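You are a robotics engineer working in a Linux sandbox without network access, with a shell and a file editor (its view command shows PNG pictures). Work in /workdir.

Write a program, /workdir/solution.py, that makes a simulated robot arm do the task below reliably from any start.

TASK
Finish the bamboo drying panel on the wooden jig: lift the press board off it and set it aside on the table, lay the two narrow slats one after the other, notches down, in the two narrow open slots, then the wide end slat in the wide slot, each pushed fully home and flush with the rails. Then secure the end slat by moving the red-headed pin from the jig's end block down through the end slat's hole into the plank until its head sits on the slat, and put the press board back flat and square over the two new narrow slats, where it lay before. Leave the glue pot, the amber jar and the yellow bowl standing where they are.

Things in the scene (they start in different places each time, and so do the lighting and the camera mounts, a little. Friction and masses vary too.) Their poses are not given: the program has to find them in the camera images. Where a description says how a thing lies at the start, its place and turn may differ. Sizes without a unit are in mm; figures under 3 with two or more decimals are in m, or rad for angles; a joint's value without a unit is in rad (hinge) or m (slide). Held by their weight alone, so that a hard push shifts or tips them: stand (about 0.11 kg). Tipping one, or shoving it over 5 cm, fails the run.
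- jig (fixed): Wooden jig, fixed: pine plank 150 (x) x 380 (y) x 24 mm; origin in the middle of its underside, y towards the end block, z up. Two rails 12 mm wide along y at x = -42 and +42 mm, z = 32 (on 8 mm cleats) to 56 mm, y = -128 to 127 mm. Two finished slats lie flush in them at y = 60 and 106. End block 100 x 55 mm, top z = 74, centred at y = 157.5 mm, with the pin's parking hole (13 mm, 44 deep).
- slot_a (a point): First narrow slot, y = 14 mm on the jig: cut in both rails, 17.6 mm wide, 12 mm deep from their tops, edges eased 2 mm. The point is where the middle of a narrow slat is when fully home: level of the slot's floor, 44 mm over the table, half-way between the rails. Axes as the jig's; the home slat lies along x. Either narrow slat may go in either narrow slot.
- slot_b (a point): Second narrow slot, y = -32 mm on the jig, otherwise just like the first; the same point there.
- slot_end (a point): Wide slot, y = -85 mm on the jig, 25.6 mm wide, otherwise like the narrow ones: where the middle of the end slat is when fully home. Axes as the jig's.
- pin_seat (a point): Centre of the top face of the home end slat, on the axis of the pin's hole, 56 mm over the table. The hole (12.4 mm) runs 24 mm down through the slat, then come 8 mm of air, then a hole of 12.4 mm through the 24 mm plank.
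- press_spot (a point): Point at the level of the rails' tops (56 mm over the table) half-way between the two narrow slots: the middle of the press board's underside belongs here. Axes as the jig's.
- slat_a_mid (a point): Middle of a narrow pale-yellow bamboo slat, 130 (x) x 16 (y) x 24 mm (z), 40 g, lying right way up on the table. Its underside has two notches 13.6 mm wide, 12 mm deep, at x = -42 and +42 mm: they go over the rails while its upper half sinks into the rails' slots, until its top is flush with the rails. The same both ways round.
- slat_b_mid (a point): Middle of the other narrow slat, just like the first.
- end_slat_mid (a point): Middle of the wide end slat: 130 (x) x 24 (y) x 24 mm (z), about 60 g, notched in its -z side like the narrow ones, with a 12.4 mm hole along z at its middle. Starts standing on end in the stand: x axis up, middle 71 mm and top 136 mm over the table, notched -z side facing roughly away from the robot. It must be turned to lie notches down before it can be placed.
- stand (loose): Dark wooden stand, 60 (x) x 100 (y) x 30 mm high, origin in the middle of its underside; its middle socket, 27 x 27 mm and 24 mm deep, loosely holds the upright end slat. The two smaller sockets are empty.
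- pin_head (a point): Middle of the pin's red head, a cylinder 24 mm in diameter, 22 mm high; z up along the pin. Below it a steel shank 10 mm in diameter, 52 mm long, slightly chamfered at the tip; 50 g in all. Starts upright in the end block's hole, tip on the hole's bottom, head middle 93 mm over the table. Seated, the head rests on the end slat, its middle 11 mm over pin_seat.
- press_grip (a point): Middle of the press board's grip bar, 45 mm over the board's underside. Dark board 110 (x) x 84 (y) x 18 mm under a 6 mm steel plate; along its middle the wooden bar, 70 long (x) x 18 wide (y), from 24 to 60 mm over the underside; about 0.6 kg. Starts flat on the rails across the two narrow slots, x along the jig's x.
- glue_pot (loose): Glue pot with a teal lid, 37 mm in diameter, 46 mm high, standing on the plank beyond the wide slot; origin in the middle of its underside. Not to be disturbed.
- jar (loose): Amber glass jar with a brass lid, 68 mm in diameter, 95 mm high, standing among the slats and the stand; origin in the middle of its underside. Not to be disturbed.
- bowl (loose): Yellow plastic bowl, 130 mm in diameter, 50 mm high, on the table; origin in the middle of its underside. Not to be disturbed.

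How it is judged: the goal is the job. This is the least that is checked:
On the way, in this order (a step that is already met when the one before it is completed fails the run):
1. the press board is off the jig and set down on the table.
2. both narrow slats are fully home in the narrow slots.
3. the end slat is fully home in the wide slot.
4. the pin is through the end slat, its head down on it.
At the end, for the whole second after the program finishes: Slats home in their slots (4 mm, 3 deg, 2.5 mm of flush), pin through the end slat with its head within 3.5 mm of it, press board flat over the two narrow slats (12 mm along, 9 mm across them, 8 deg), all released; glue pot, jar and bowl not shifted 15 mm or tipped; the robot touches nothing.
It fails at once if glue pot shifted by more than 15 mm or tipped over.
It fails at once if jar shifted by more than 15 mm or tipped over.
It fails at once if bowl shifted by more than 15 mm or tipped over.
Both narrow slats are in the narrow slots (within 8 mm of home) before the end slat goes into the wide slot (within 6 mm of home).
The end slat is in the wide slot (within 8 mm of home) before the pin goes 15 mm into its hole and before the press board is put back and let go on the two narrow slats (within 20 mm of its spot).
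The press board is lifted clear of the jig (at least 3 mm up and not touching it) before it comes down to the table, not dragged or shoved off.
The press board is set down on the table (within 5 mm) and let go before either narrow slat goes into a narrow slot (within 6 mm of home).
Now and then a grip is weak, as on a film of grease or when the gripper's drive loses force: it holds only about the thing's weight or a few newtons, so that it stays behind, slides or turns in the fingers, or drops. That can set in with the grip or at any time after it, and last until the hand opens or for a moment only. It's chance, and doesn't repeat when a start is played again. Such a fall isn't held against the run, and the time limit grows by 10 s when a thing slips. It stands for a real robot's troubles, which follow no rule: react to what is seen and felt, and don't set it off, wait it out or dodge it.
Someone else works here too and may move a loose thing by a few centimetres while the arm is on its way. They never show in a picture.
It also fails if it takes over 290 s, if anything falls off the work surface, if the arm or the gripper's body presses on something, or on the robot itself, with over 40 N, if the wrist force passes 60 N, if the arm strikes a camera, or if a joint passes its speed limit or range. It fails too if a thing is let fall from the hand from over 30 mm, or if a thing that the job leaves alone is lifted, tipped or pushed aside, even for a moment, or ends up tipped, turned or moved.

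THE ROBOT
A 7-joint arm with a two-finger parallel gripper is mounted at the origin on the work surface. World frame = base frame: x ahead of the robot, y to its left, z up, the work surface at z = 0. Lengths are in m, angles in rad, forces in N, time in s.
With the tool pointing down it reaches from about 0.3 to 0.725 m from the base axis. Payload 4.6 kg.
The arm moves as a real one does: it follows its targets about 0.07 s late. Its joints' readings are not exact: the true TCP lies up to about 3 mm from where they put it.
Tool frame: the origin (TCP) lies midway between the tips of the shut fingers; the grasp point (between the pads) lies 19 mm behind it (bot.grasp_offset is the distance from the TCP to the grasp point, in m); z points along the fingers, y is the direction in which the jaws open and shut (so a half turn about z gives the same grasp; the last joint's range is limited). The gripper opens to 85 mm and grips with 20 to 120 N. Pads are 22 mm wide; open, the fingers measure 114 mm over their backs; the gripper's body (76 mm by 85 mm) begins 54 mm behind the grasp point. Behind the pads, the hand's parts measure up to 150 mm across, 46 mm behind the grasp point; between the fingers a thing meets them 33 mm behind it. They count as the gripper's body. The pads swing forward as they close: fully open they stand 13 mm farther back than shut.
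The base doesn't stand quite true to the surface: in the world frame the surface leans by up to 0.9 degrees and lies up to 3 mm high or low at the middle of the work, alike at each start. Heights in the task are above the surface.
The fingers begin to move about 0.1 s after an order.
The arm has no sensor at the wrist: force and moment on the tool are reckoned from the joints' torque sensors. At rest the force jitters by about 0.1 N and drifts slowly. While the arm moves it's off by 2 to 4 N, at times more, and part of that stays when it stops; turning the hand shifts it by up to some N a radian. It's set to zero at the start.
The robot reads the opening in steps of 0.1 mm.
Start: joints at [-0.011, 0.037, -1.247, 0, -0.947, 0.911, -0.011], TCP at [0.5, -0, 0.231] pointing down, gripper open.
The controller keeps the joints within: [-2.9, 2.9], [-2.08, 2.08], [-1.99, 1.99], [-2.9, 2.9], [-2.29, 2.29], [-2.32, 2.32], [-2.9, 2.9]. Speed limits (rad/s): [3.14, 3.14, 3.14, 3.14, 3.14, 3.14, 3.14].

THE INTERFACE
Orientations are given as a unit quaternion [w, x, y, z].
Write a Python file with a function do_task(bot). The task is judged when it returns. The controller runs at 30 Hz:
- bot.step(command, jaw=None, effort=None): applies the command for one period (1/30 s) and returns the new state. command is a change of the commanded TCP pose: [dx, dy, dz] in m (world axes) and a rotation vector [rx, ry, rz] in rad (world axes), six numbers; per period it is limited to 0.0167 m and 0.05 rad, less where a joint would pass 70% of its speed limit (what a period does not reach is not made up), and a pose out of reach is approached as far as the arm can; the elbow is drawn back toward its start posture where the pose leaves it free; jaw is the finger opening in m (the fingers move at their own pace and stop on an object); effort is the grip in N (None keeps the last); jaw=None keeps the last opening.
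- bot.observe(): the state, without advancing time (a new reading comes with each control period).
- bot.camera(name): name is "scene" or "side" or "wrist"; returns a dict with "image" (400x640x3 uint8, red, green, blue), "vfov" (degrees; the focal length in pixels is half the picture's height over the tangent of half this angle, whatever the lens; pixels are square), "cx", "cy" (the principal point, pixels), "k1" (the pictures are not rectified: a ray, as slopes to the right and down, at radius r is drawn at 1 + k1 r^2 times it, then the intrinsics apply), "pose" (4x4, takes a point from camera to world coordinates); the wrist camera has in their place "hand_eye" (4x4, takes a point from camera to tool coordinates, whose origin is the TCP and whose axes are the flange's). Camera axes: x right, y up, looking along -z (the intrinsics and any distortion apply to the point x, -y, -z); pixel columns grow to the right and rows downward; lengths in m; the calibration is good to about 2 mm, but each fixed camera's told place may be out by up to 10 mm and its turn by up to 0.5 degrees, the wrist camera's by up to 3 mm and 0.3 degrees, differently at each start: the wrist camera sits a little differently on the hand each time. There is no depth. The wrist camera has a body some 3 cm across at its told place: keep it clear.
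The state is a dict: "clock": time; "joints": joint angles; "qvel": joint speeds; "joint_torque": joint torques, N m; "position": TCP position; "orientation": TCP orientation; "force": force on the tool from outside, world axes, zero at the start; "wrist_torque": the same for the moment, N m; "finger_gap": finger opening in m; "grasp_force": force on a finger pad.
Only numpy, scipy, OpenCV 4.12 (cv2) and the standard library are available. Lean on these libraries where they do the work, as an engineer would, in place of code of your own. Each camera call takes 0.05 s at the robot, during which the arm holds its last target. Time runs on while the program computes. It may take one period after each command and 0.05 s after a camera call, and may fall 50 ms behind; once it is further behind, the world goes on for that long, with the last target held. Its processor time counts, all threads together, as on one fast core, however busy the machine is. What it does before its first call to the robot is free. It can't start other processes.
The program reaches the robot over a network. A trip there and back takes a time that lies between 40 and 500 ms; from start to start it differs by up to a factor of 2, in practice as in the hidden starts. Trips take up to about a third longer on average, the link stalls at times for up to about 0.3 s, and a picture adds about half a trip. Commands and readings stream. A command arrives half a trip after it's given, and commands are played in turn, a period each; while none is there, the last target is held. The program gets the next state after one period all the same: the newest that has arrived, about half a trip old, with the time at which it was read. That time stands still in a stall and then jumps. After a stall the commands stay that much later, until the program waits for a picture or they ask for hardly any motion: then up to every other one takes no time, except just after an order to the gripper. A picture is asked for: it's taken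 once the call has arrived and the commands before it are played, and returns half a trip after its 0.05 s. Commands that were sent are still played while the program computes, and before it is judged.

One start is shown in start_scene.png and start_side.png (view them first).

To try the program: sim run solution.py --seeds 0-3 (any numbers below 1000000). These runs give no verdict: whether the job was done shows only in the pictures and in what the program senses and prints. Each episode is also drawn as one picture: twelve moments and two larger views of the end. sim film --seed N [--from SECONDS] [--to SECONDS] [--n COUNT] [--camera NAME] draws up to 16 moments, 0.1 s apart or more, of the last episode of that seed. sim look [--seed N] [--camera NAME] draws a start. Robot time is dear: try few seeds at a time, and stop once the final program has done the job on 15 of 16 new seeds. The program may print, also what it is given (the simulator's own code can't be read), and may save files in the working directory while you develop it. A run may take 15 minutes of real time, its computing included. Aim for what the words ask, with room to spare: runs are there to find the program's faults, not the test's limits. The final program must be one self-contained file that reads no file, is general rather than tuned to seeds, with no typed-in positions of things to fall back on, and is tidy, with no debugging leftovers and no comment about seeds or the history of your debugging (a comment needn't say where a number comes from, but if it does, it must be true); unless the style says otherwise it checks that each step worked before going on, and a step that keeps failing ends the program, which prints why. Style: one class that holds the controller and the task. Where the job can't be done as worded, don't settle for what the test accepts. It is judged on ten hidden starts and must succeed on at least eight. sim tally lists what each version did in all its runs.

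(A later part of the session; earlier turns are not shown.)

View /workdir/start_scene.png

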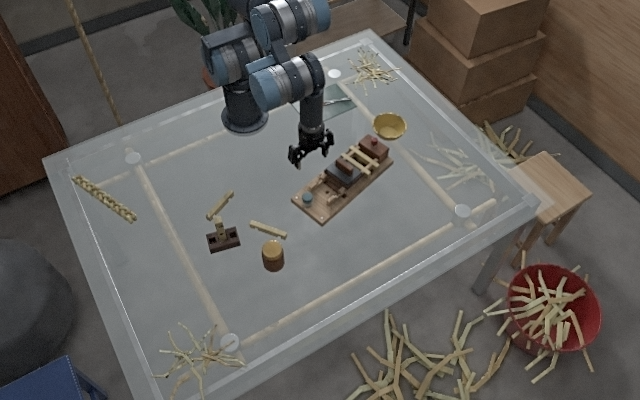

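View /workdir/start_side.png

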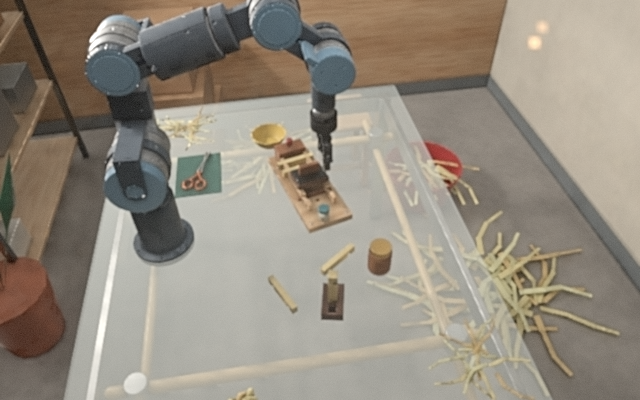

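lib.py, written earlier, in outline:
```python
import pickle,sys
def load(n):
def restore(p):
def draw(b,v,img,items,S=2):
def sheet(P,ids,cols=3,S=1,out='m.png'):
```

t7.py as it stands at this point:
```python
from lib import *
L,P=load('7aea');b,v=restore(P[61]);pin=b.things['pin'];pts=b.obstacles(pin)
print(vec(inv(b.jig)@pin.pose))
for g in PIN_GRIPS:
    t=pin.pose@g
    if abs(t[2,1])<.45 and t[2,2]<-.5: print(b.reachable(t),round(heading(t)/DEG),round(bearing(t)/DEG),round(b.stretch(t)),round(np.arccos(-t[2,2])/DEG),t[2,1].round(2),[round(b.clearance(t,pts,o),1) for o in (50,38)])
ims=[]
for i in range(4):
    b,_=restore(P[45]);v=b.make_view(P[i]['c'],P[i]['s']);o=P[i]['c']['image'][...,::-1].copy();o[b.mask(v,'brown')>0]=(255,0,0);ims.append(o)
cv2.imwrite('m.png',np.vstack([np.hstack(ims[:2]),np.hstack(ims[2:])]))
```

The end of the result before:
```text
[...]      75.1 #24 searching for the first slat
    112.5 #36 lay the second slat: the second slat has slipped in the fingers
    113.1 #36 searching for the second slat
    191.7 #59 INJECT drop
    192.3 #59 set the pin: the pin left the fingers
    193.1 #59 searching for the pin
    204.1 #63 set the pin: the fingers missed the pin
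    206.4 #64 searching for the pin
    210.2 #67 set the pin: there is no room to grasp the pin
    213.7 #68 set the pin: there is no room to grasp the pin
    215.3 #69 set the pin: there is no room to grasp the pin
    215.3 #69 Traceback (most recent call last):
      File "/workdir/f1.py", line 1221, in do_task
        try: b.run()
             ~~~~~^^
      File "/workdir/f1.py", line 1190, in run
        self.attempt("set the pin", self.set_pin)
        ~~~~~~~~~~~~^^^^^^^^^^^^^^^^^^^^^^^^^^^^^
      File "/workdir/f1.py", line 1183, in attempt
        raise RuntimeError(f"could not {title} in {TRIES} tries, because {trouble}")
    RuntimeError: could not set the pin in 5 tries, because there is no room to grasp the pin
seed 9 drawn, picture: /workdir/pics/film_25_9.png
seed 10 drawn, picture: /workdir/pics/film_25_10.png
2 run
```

```bash
cd /workdir; f(){ awk -v a=$2 -v b=$3 '$1>=a && $1<=b' data/run_$1.txt | grep -v -E 'measure jig|best'| cut -c1-200; echo; }; f 923c 60 69; f 22b1 59 126; f fcd0 141 225; f 4e9a 45 115; f 4e9a 191 214; python3 - <<'E'
from lib import *
A,B,C,D=[load(n)[1] for n in('923c','22b1','fcd0','4e9a')]
sheet([A[24],B[24],B[39],B[41],C[46],C[49],C[50],D[19],D[24],D[36],D[63],D[68]],range(12))
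E
```

View /workdir/m.png

```text
 60.8 #21 INJECT drop
 61.4 #21 lay the second slat: the second slat left the fingers
 62.1 #21 searching for the second slat
 65.7 #24   search 1.82 at [471.3  -0.5  60.9] finals [(1.82, array([-0. ,  0.8,  0.7])), (1.62, array([-0. ,  0.9, -0.5])), (1.5, array([ 0. , -0.8, -0.7])), (1.47, array([-0. , -0.9,  0.5]))]
 65.7 #24   home [ 28.    2.   17.   -0.5  73.9 164. ]
 65.7 #24 lay the second slat: there is no room to grasp the second slat
 68.3 #25   measure second slat 0.92 0.89 moved [ 0.2  0.1 -0.2  0.  -0.1 -0.1] z 60.7
 68.3 #25   home [ 28.2   2.   16.8 -48.5  -0.4  -0.2]
 68.3 #25 lay the second slat: there is no room to grasp the second slat

 59.3 #21 INJECT drop
 59.9 #21 lay the second slat: the second slat left the fingers
 60.6 #21 searching for the second slat
 64.5 #24   search 1.76 at [451.3 141.6  20.4] finals [(1.76, array([-0.2, -1. ,  0.1])), (1.02, array([-0.3,  0.1,  1. ])), (1.54, array([-0.2,  1. , -0.1])), (0.87, array([-0.2, -0. , -1. ]))]
 65.6 #24   grip [ 25.    4.   -0.   84.9 -35.2 -35.2] open 50 standoff -43 room 12
 67.8 #25   measure second slat 0.92 0.90 moved [-2.3 -2.1 -0.6  0.   0.2 -0.5] z 17.9
 73.8 #26   held second slat 0.80 0.88 gain -0.149 loose 0.82 0.2 moved [-1.6 -0.  -0.5  0.   0.4  0.1] at [-16.   -0.5  21.6] gap 23.0 29
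 73.8 #26   carry at 102 to [436.7 122.3  91.6 140.5 -59.4  58.3]
 77.2 #27   held second slat 0.84 0.92 gain -0.148 loose 0.85 0.3 moved [ 2.5  1.  -0.   0.   0.4 -0.1] at [-14.9  -0.5  19.2] gap 23.0 29
 82.8 #28   measure second slat 1.00 0.84 moved [-0.3 -1.2 -0.2  2.8  0.   1.1] z 62.8
 82.8 #28   grip [ 25.    0.    0.  159.7   0.  -83.1] open 42 standoff -52 room 50
 84.9 #29   measure second slat 0.85 0.72 moved [ 0.3  1.8 -0.1  0.8 -0.4 -0.9] z 63.1
 90.1 #30   held second slat 0.77 0.77 gain -0.045 loose 0.80 0.0 moved [-0.3  0.3  0.1  0.   0.1  0.3] at [-14.6  -0.3  20.7] gap 15.4 32
 90.1 #30   carry at 126 to [352.5  84.1  12.   76.6 105.4 -39.8]
 94.5 #31   held second slat 0.77 0.84 gain -0.091 loose 0.73 0.6 moved [ 0.7  0.3  0.   0.  -0.   0.2] at [-14.2  -0.6  20.1] gap 15.4 32
102.8 #32   follow second slat 0.83 [2. 0.]
102.8 #32   measure second slat 1.00 0.79 moved [ 1.8 -0.5 -0.7  0.   0.   0.1] z 9.3
102.8 #32   grip [  0.   0.  -4. 180.   0.   0.] open 42 standoff -28 room 50
104.4 #33   measure second slat 0.89 0.88 moved [ 0.4 -0.3 -0.2 -0.1  0.  -0.1] z 9.0
109.4 #34   held second slat 0.95 0.90 gain -0.062 loose 0.95 0.6 moved [ 0.5  0.7 -0.  -0.   0.2  0.5] at [ 0.5 -0.7 -4. ] gap 15.3 29
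109.4 #34   carry at 77 to [ 591.   164.4   77.1 -178.8   18.2   -0.3]
112.5 #35   held second slat 0.93 0.93 gain -0.068 loose 0.95 0.1 moved [ 0.4  0.1  0.  -0.  -0.  -0.2] at [ 0.9 -0.9 -4. ] gap 15.3 29
113.3 #36   held second slat 0.97 0.96 gain -0.069 loose 0.95 0.6 moved [ 0.  -0.1  0.1  0.  -0.2 -0.2] at [ 0.9 -0.7 -4.1] gap 15.3 29
118.0 #36   pushed, -0.5 short, force [-7.8 -2.9 19.1]
120.8 #38   measure second slat 0.97 0.90 moved [-0.1 -0.  -0.6 -0.5  0.1  0. ] z 43.3
120.8 #38   home [ 0.2  0.3 -0.7 -0.6  0.1  0. ]
120.8 #38 lay the second slat: done
122.9 #39   follow stand 1.00 [-14. -24.]
122.9 #39   measure stand 1.00 1.00 moved [ 1.  -1.2 -1.4 -0.   0.  -0.2] z -0.9
122.9 #39   measure end slat 0.94 0.88 moved [-0.5  0.5 -0.1  0.6 -0.4  0.2] z 69.6
122.9 #39 lay the end slat: there is no room to grasp the end slat
125.9 #40   follow stand 1.07 [0. 0.]
125.9 #40   measure stand 1.00 1.00 moved [ 0.4 -0.4 -0.1 -0.   0.  -0.1] z -1.0
125.9 #40   measure end slat 1.00 0.94 moved [-0.  -0.5 -0.1  0.7  0.1 -0.2] z 69.5
125.9 #40 lay the end slat: there is no room to grasp the end slat

141.7 #44 INJECT drop
142.4 #44 set the pin: the pin left the fingers
143.2 #44 searching for the pin
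146.9 #47   search 1.37 at [669.3  -1.1  62.3] finals [(1.38, array([-0.2, -0. ,  1. ]))]
146.9 #47   home [ 1.7 21.4 -5.1 -6.9 13.  52.8]
148.6 #47   grip [  0.    0.    2.  177.3  -0.   31.3] open 50 standoff -24 room 10
151.1 #48   measure pin 0.60 0.75 moved [-0.4  0.8  0.  -0.  -0.  -0. ] z 62.5
157.1 #49   held pin 1.19 at [ -0.2  -0.7   2.1 177.3  -0.   31.3]
157.1 #49   carry at 135 to [ 670.9  -23.3  134.5 -175.2  -14.7  -30.9]
159.6 #50   held pin 0.96 at [ -3.9  -0.3   8.7 177.3  -0.   31.3]
159.6 #50 set the pin: the pin has slipped in the fingers
159.6 #50   carry at 191 to [ 440.  -180.   105.   176.6  -34.7   -0. ]
191.0 #50 searching for the pin
195.2 #53   search 1.72 at [ 441.  -179.3   13. ] finals [(1.71, array([-1. , -0.1,  0.2]))]
197.0 #53   grip [  0.   0.  -2.  -0. 138.  -0.] open 50 standoff -29 room 50
199.5 #54   measure pin 0.91 0.87 moved [ 0.7 -1.2 -0.5 -0.6  0.6 -0. ] z 12.2
206.1 #55   held pin 1.80 at [  -1.5   -0.1   -1.3    0.1 -137.7    0.2]
206.1 #55   carry at 131 to [671.4 -22.3 130.6 110.9  95.8 -43.2]
209.9 #56   held pin 1.88 at [  -1.3   -0.3   -1.5    0.1 -137.3    0.3]
210.7 #57   held pin 1.75 at [  -1.3   -0.4   -1.6    0.2 -137.1    0.4]
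216.6 #57   pushed, -0.1 short, force [-0.7  0.5 12.3]
221.0 #59   measure pin 0.87 0.49 moved [-0.4  0.2 -0.2 -0.3 -0.8  0.2] z 67.7
221.0 #59   home [   0.7    0.6    0.2   -0.9   -0.3 -107.7]
221.0 #59 set the pin: done
222.6 #60   follow press board 1.00 [0. 0.]
222.6 #60   measure press board 0.87 0.87 moved [-0.4  0.1 -0.2 -0.1  0.   0.8] z -2.6
222.7 #60   grip [  0.   0.  32. 180.   0.   0.] open 44 standoff -40 room 50
224.2 #61   measure press board 0.77 0.88 moved [-0.4  0.2  0.3 -0.3 -0.1  0.1] z -2.4

 45.4 #17   follow first slat 0.92 [0. 2.]
 45.4 #17   measure first slat 1.00 0.90 moved [ 0.6  0.2 -0.3 -0.   0.  -0.1] z 11.7
 45.5 #17   grip [  0.   0.  -4. 180.   0.   0.] open 42 standoff -28 room 35
 47.1 #18   measure first slat 0.98 0.95 moved [ 0.3 -0.3 -1.5 -0.   0.   0.1] z 10.2
 52.1 #19   held first slat 0.98 0.94 gain -0.062 loose 0.94 0.4 moved [ 0.6  0.8 -0.  -0.   0.1 -0.1] at [ 0.6 -0.8 -4. ] gap 15.8 12
 56.2 #19 lay the first slat: the grip on the first slat is weak
 56.8 #19 searching for the first slat
 61.5 #22   search 1.87 at [ 476.6 -172.4   12.1] finals [(1.86, array([0., 0., 1.])), (0.85, array([0., 1., 0.])), (1.62, array([ 0.,  0., -1.])), (0.84, array([ 0., -1.,  0.]))]
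 62.7 #22   grip [  0.   0.  -4. 180.   0.   0.] open 42 standoff -28 room 35
 65.4 #23   measure first slat 0.86 0.94 moved [ 0.2 -0.2 -1.2 -0.   0.   0.3] z 10.9
 70.4 #24   held first slat 0.56 0.89 gain 0.058 loose 0.98 2.8 moved [ 0.4  0.7  0.  -0.  -0.   0.1] at [ 0.4 -0.7 -4. ] gap 15.9 2
 74.5 #24 lay the first slat: the first slat has slipped in the fingers
 75.1 #24 searching for the first slat
 80.0 #27   search 1.88 at [ 476.9 -172.4   12.3] finals [(1.87, array([ 0., -0.,  1.])), (0.88, array([0., 1., 0.])), (1.63, array([ 0.,  0., -1.])), (0.86, array([ 0., -1.,  0.]))]
 81.1 #27   grip [  0.   0.  -4. 180.   0.   0.] open 42 standoff -28 room 35
 83.8 #28   measure first slat 0.76 0.94 moved [ 0.1 -0.2 -1.1 -0.1  0.   0.4] z 11.1
 88.8 #29   held first slat 0.97 0.94 gain -0.062 loose 0.96 0.3 moved [ 0.7  0.5 -0.  -0.   0.2  0.2] at [ 0.7 -0.5 -4. ] gap 15.4 29
 88.8 #29   carry at 77 to [617.7  80.5  77.  178.9 -19.3   0.4]
 92.2 #30   held first slat 0.87 0.97 gain -0.065 loose 0.79 0.4 moved [-0.9 -0.   0.  -0.  -0.1 -0.2] at [-0.2 -0.5 -4. ] gap 15.4 29
 93.1 #31   held first slat 0.90 0.97 gain -0.066 loose 0.89 0.3 moved [ 0.   0.1  0.  -0.  -0.1 -0.2] at [-0.2 -0.6 -4. ] gap 15.4 29
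 98.2 #31   pushed, -0.6 short, force [-3.9 -0.7 13.4]
101.3 #33   measure first slat 0.98 0.91 moved [ 0.1  0.1 -0.5 -0.5  0.6  0. ] z 43.6
101.3 #33   home [ 0.3  0.2 -0.8 -0.5  0.5  0. ]
101.3 #33 lay the first slat: done
103.6 #34   follow second slat 0.91 [-2.  0.]
103.6 #34   measure second slat 0.97 0.85 moved [ 4.2  0.7 -0.1 -0.   0.  -0.6] z 11.9
103.6 #34   grip [  0.   0.  -4. 180.   0.   0.] open 42 standoff -28 room 47
105.3 #35   measure second slat 0.97 0.89 moved [ 0.7  0.3 -0.5  0.   0.1  0.1] z 11.3
109.1 #36   held second slat 0.46 0.89 gain 0.041 loose 0.93 2.6 moved [ 0.2  0.7  0.  -0.   0.   0.2] at [ 0.2 -0.7 -4. ] gap 15.9 2
112.5 #36 lay the second slat: the second slat has slipped in the fingers
113.1 #36 searching for the second slat

191.7 #59 INJECT drop
192.3 #59 set the pin: the pin left the fingers
193.1 #59 searching for the pin
196.9 #62   search 1.43 at [602.7  10.5  62.2] finals [(1.43, array([-0.2,  0. ,  1. ]))]
196.9 #62   home [  -0.9   26.3   -5.6   19.7   -2.1 -170.2]
198.7 #62   grip [  0.   0.   2.  -0. 160.  -0.] open 50 standoff -24 room 10
200.7 #63   measure pin 0.47 0.68 moved [-1.2  0.6 -0.2  0.2  0.  -0. ] z 62.3
204.1 #63 set the pin: the fingers missed the pin
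206.4 #64   measure pin 0.45 0.35 moved [ 1.6  1.1  0.1  0.9  0.1 -0. ] z 62.0
206.4 #64 searching for the pin
210.2 #67   search 1.50 at [592.1  12.5  47.5] finals [(1.48, array([-1. ,  0.2, -0.2]))]
210.2 #67   home [-11.5  25.9 -20.3 129.   11.2 -98.3]
210.2 #67 set the pin: there is no room to grasp the pin
213.7 #68   measure pin 0.87 0.74 moved [-0.4  0.3 -0.2 -1.  -0.1 -0. ] z 48.0
213.7 #68   home [ -11.3   25.7  -19.9  130.5   22.9 -102.2]
213.7 #68 set the pin: there is no room to grasp the pin
```

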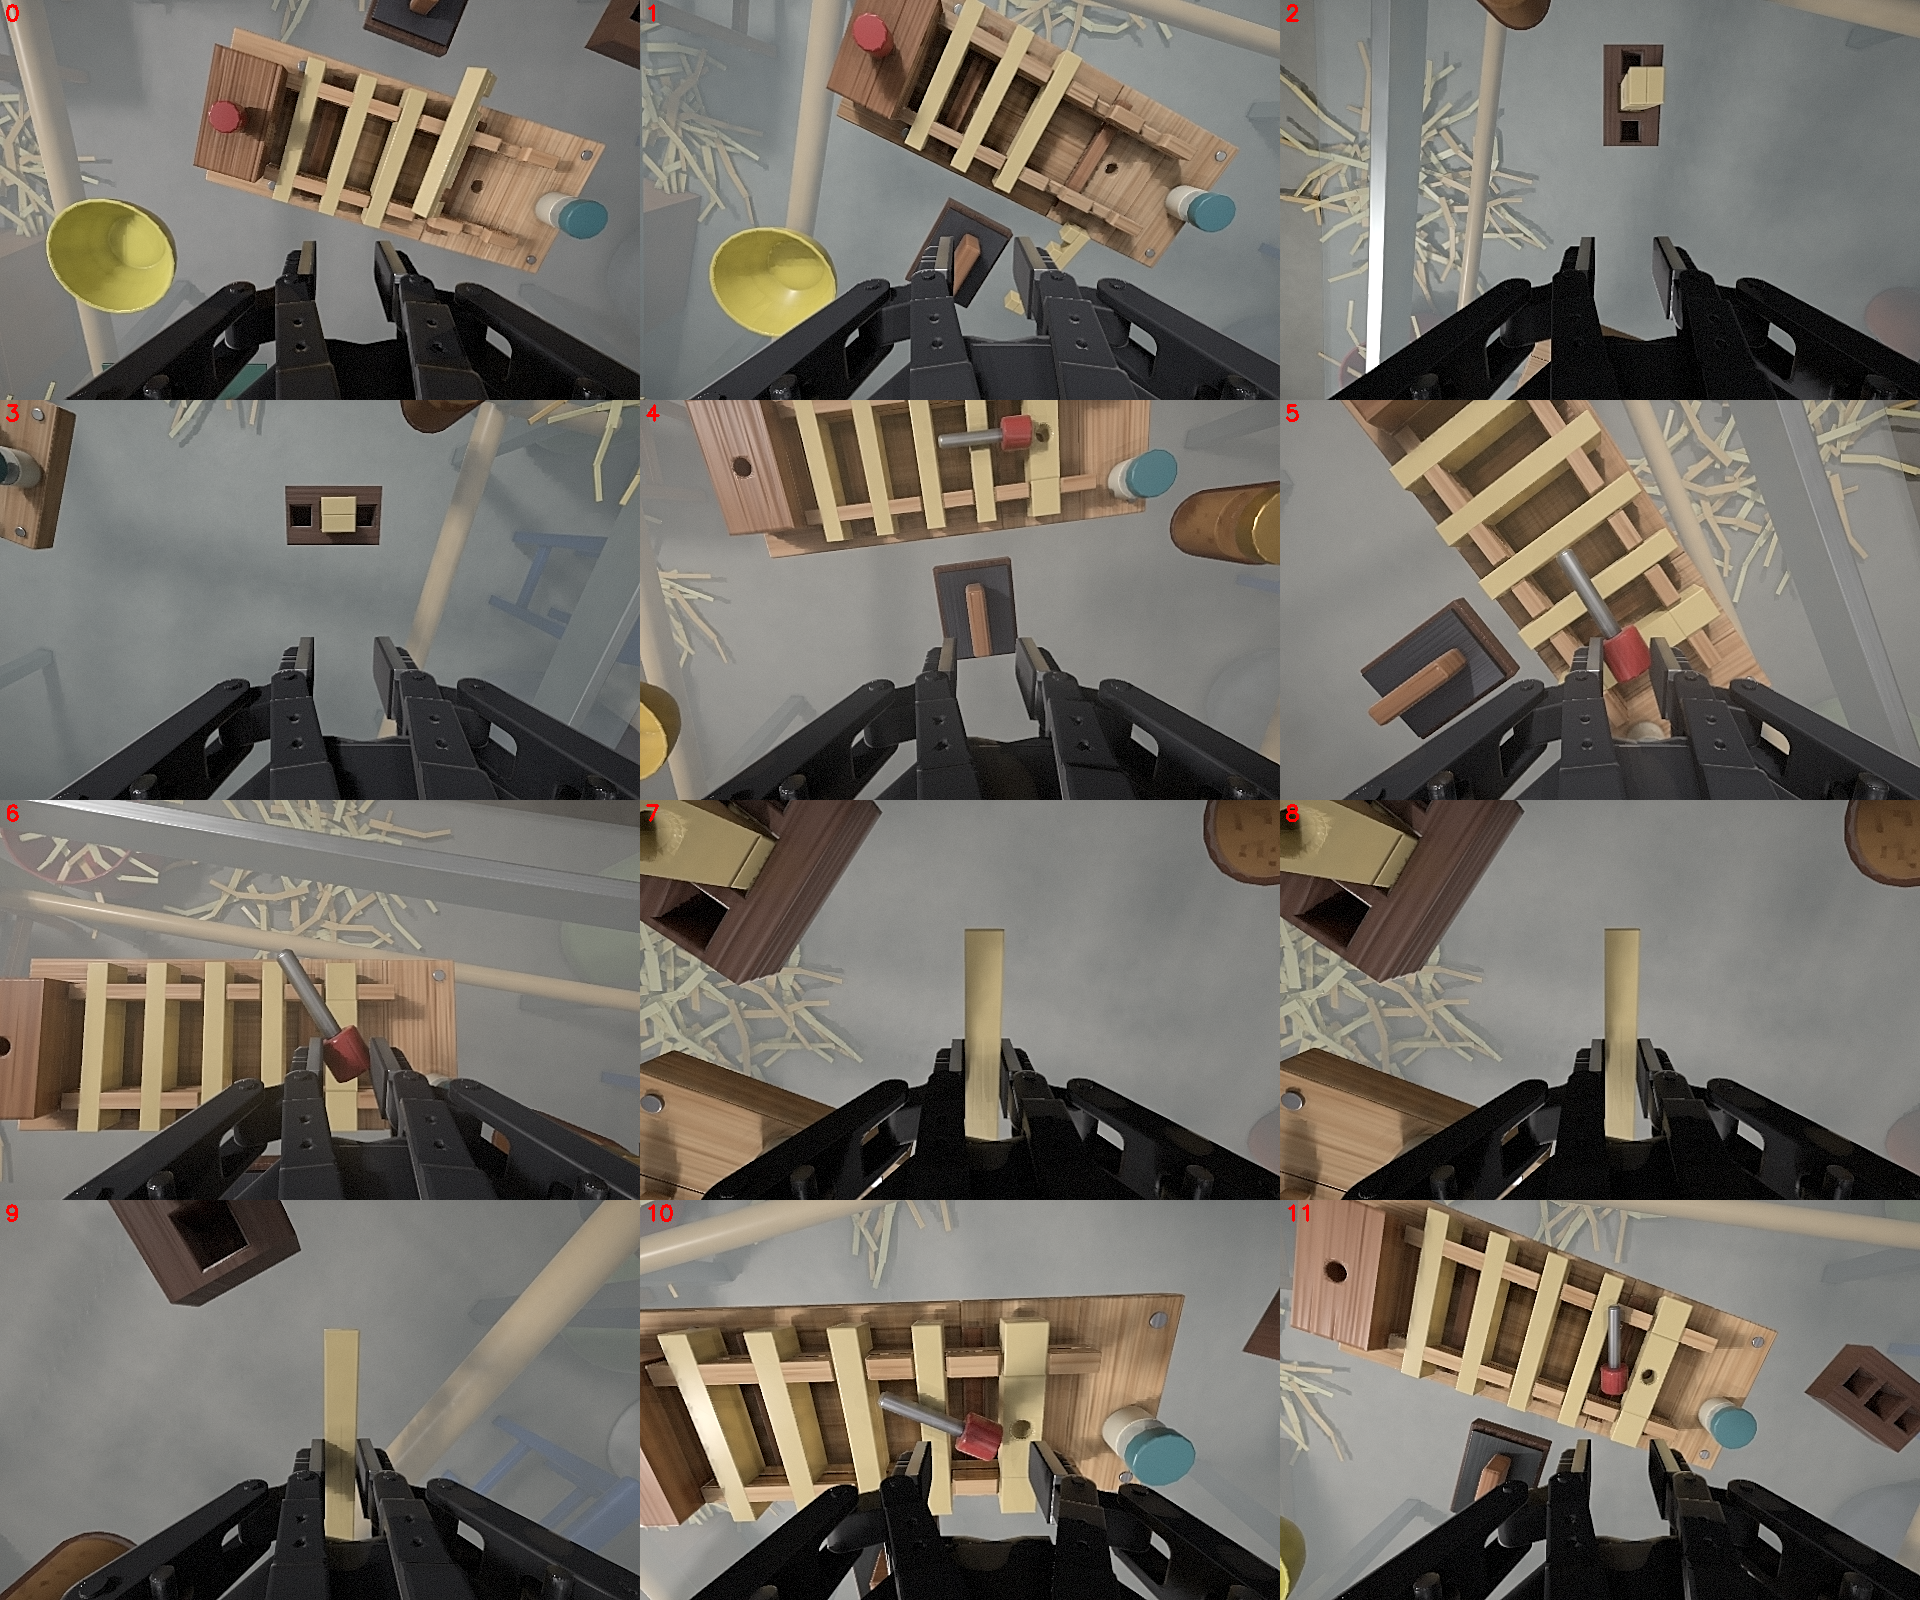

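```bash
cd /workdir; head -8 data/run_22b1.txt; grep -h 'held pin [0-9.]* at' data/*.txt | awk '{print $5}' | sort | xargs; grep -h ' stand \[' data/*.txt | awk '{print $NF}' | xargs; cat > t7.py <<'E'
from lib import *
L,P=load('22b1');ims=[]
for i in range(4):
    b,_=restore(P[41]);v=b.make_view(P[i]['c'],P[i]['s']);o=P[i]['c']['image'][...,::-1].copy();o[b.mask(v,'brown')>0]=(255,0,0);ims.append(o)
    if i<2:print(v.hsv[tuple(np.int32(b.project(v,apply(inv(b.camera_of(v))@b.things['stand'].pose,[[20,40,30],[-20,40,30],[20,-40,30],[-20,-40,30]]))[:,::-1].T))]*[1,100,100])
print(vec(b.things['stand'].pose))
cv2.imwrite('m.png',np.vstack([np.hstack(ims[:2]),np.hstack(ims[2:])]))
E
python3 t7.py
```

View /workdir/m.png

```text
 14.6 #6   bowl [376. 422.] 0 0.90
 14.6 #6   jar [ 594. -292.] 0 0.32
 14.6 #6   stand [ 598. -246.] 109 0.38
 14.6 #6   first slat [ 398. -190.] 91 0.86
 14.6 #6   second slat [ 424. -346.] 131 0.78
 14.6 #6   measure stand 0.46 1.00 moved [18.4  2.   0.5 -0.  -0.  -7.3] z 0.5
 14.6 #6   jig [597.4 196.2] -11 0.91 level [  0.1   0.1 -10.5   0.8  -0.8  -0. ] eye [  67.   -11.7 -142.3]
 14.6 #6 survey the table: done
0.96 1.19 1.54 1.56 1.57 1.60 1.60 1.60 1.63 1.63 1.64 1.64 1.65 1.65 1.68 1.69 1.71 1.75 1.80 1.88
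0.84 0.38 0.75 0.79 0.83 0.77 0.76 0.75 0.87 0.75 0.66 0.88 0.78 0.82 0.79 0.84
[[17.4 29.7 27.6]
 [19.1 31.2 29.8]
 [18.1 28.2 33. ]
 [17.9 27.7 32.7]]
[[17.2 30.2 29. ]
 [18.5 29.9 32.8]
 [17.5 29.3 32.4]
 [18.2 28.7 33.6]]
[ 590.3 -285.5   -1.    -0.     0.1 -168.1]
```

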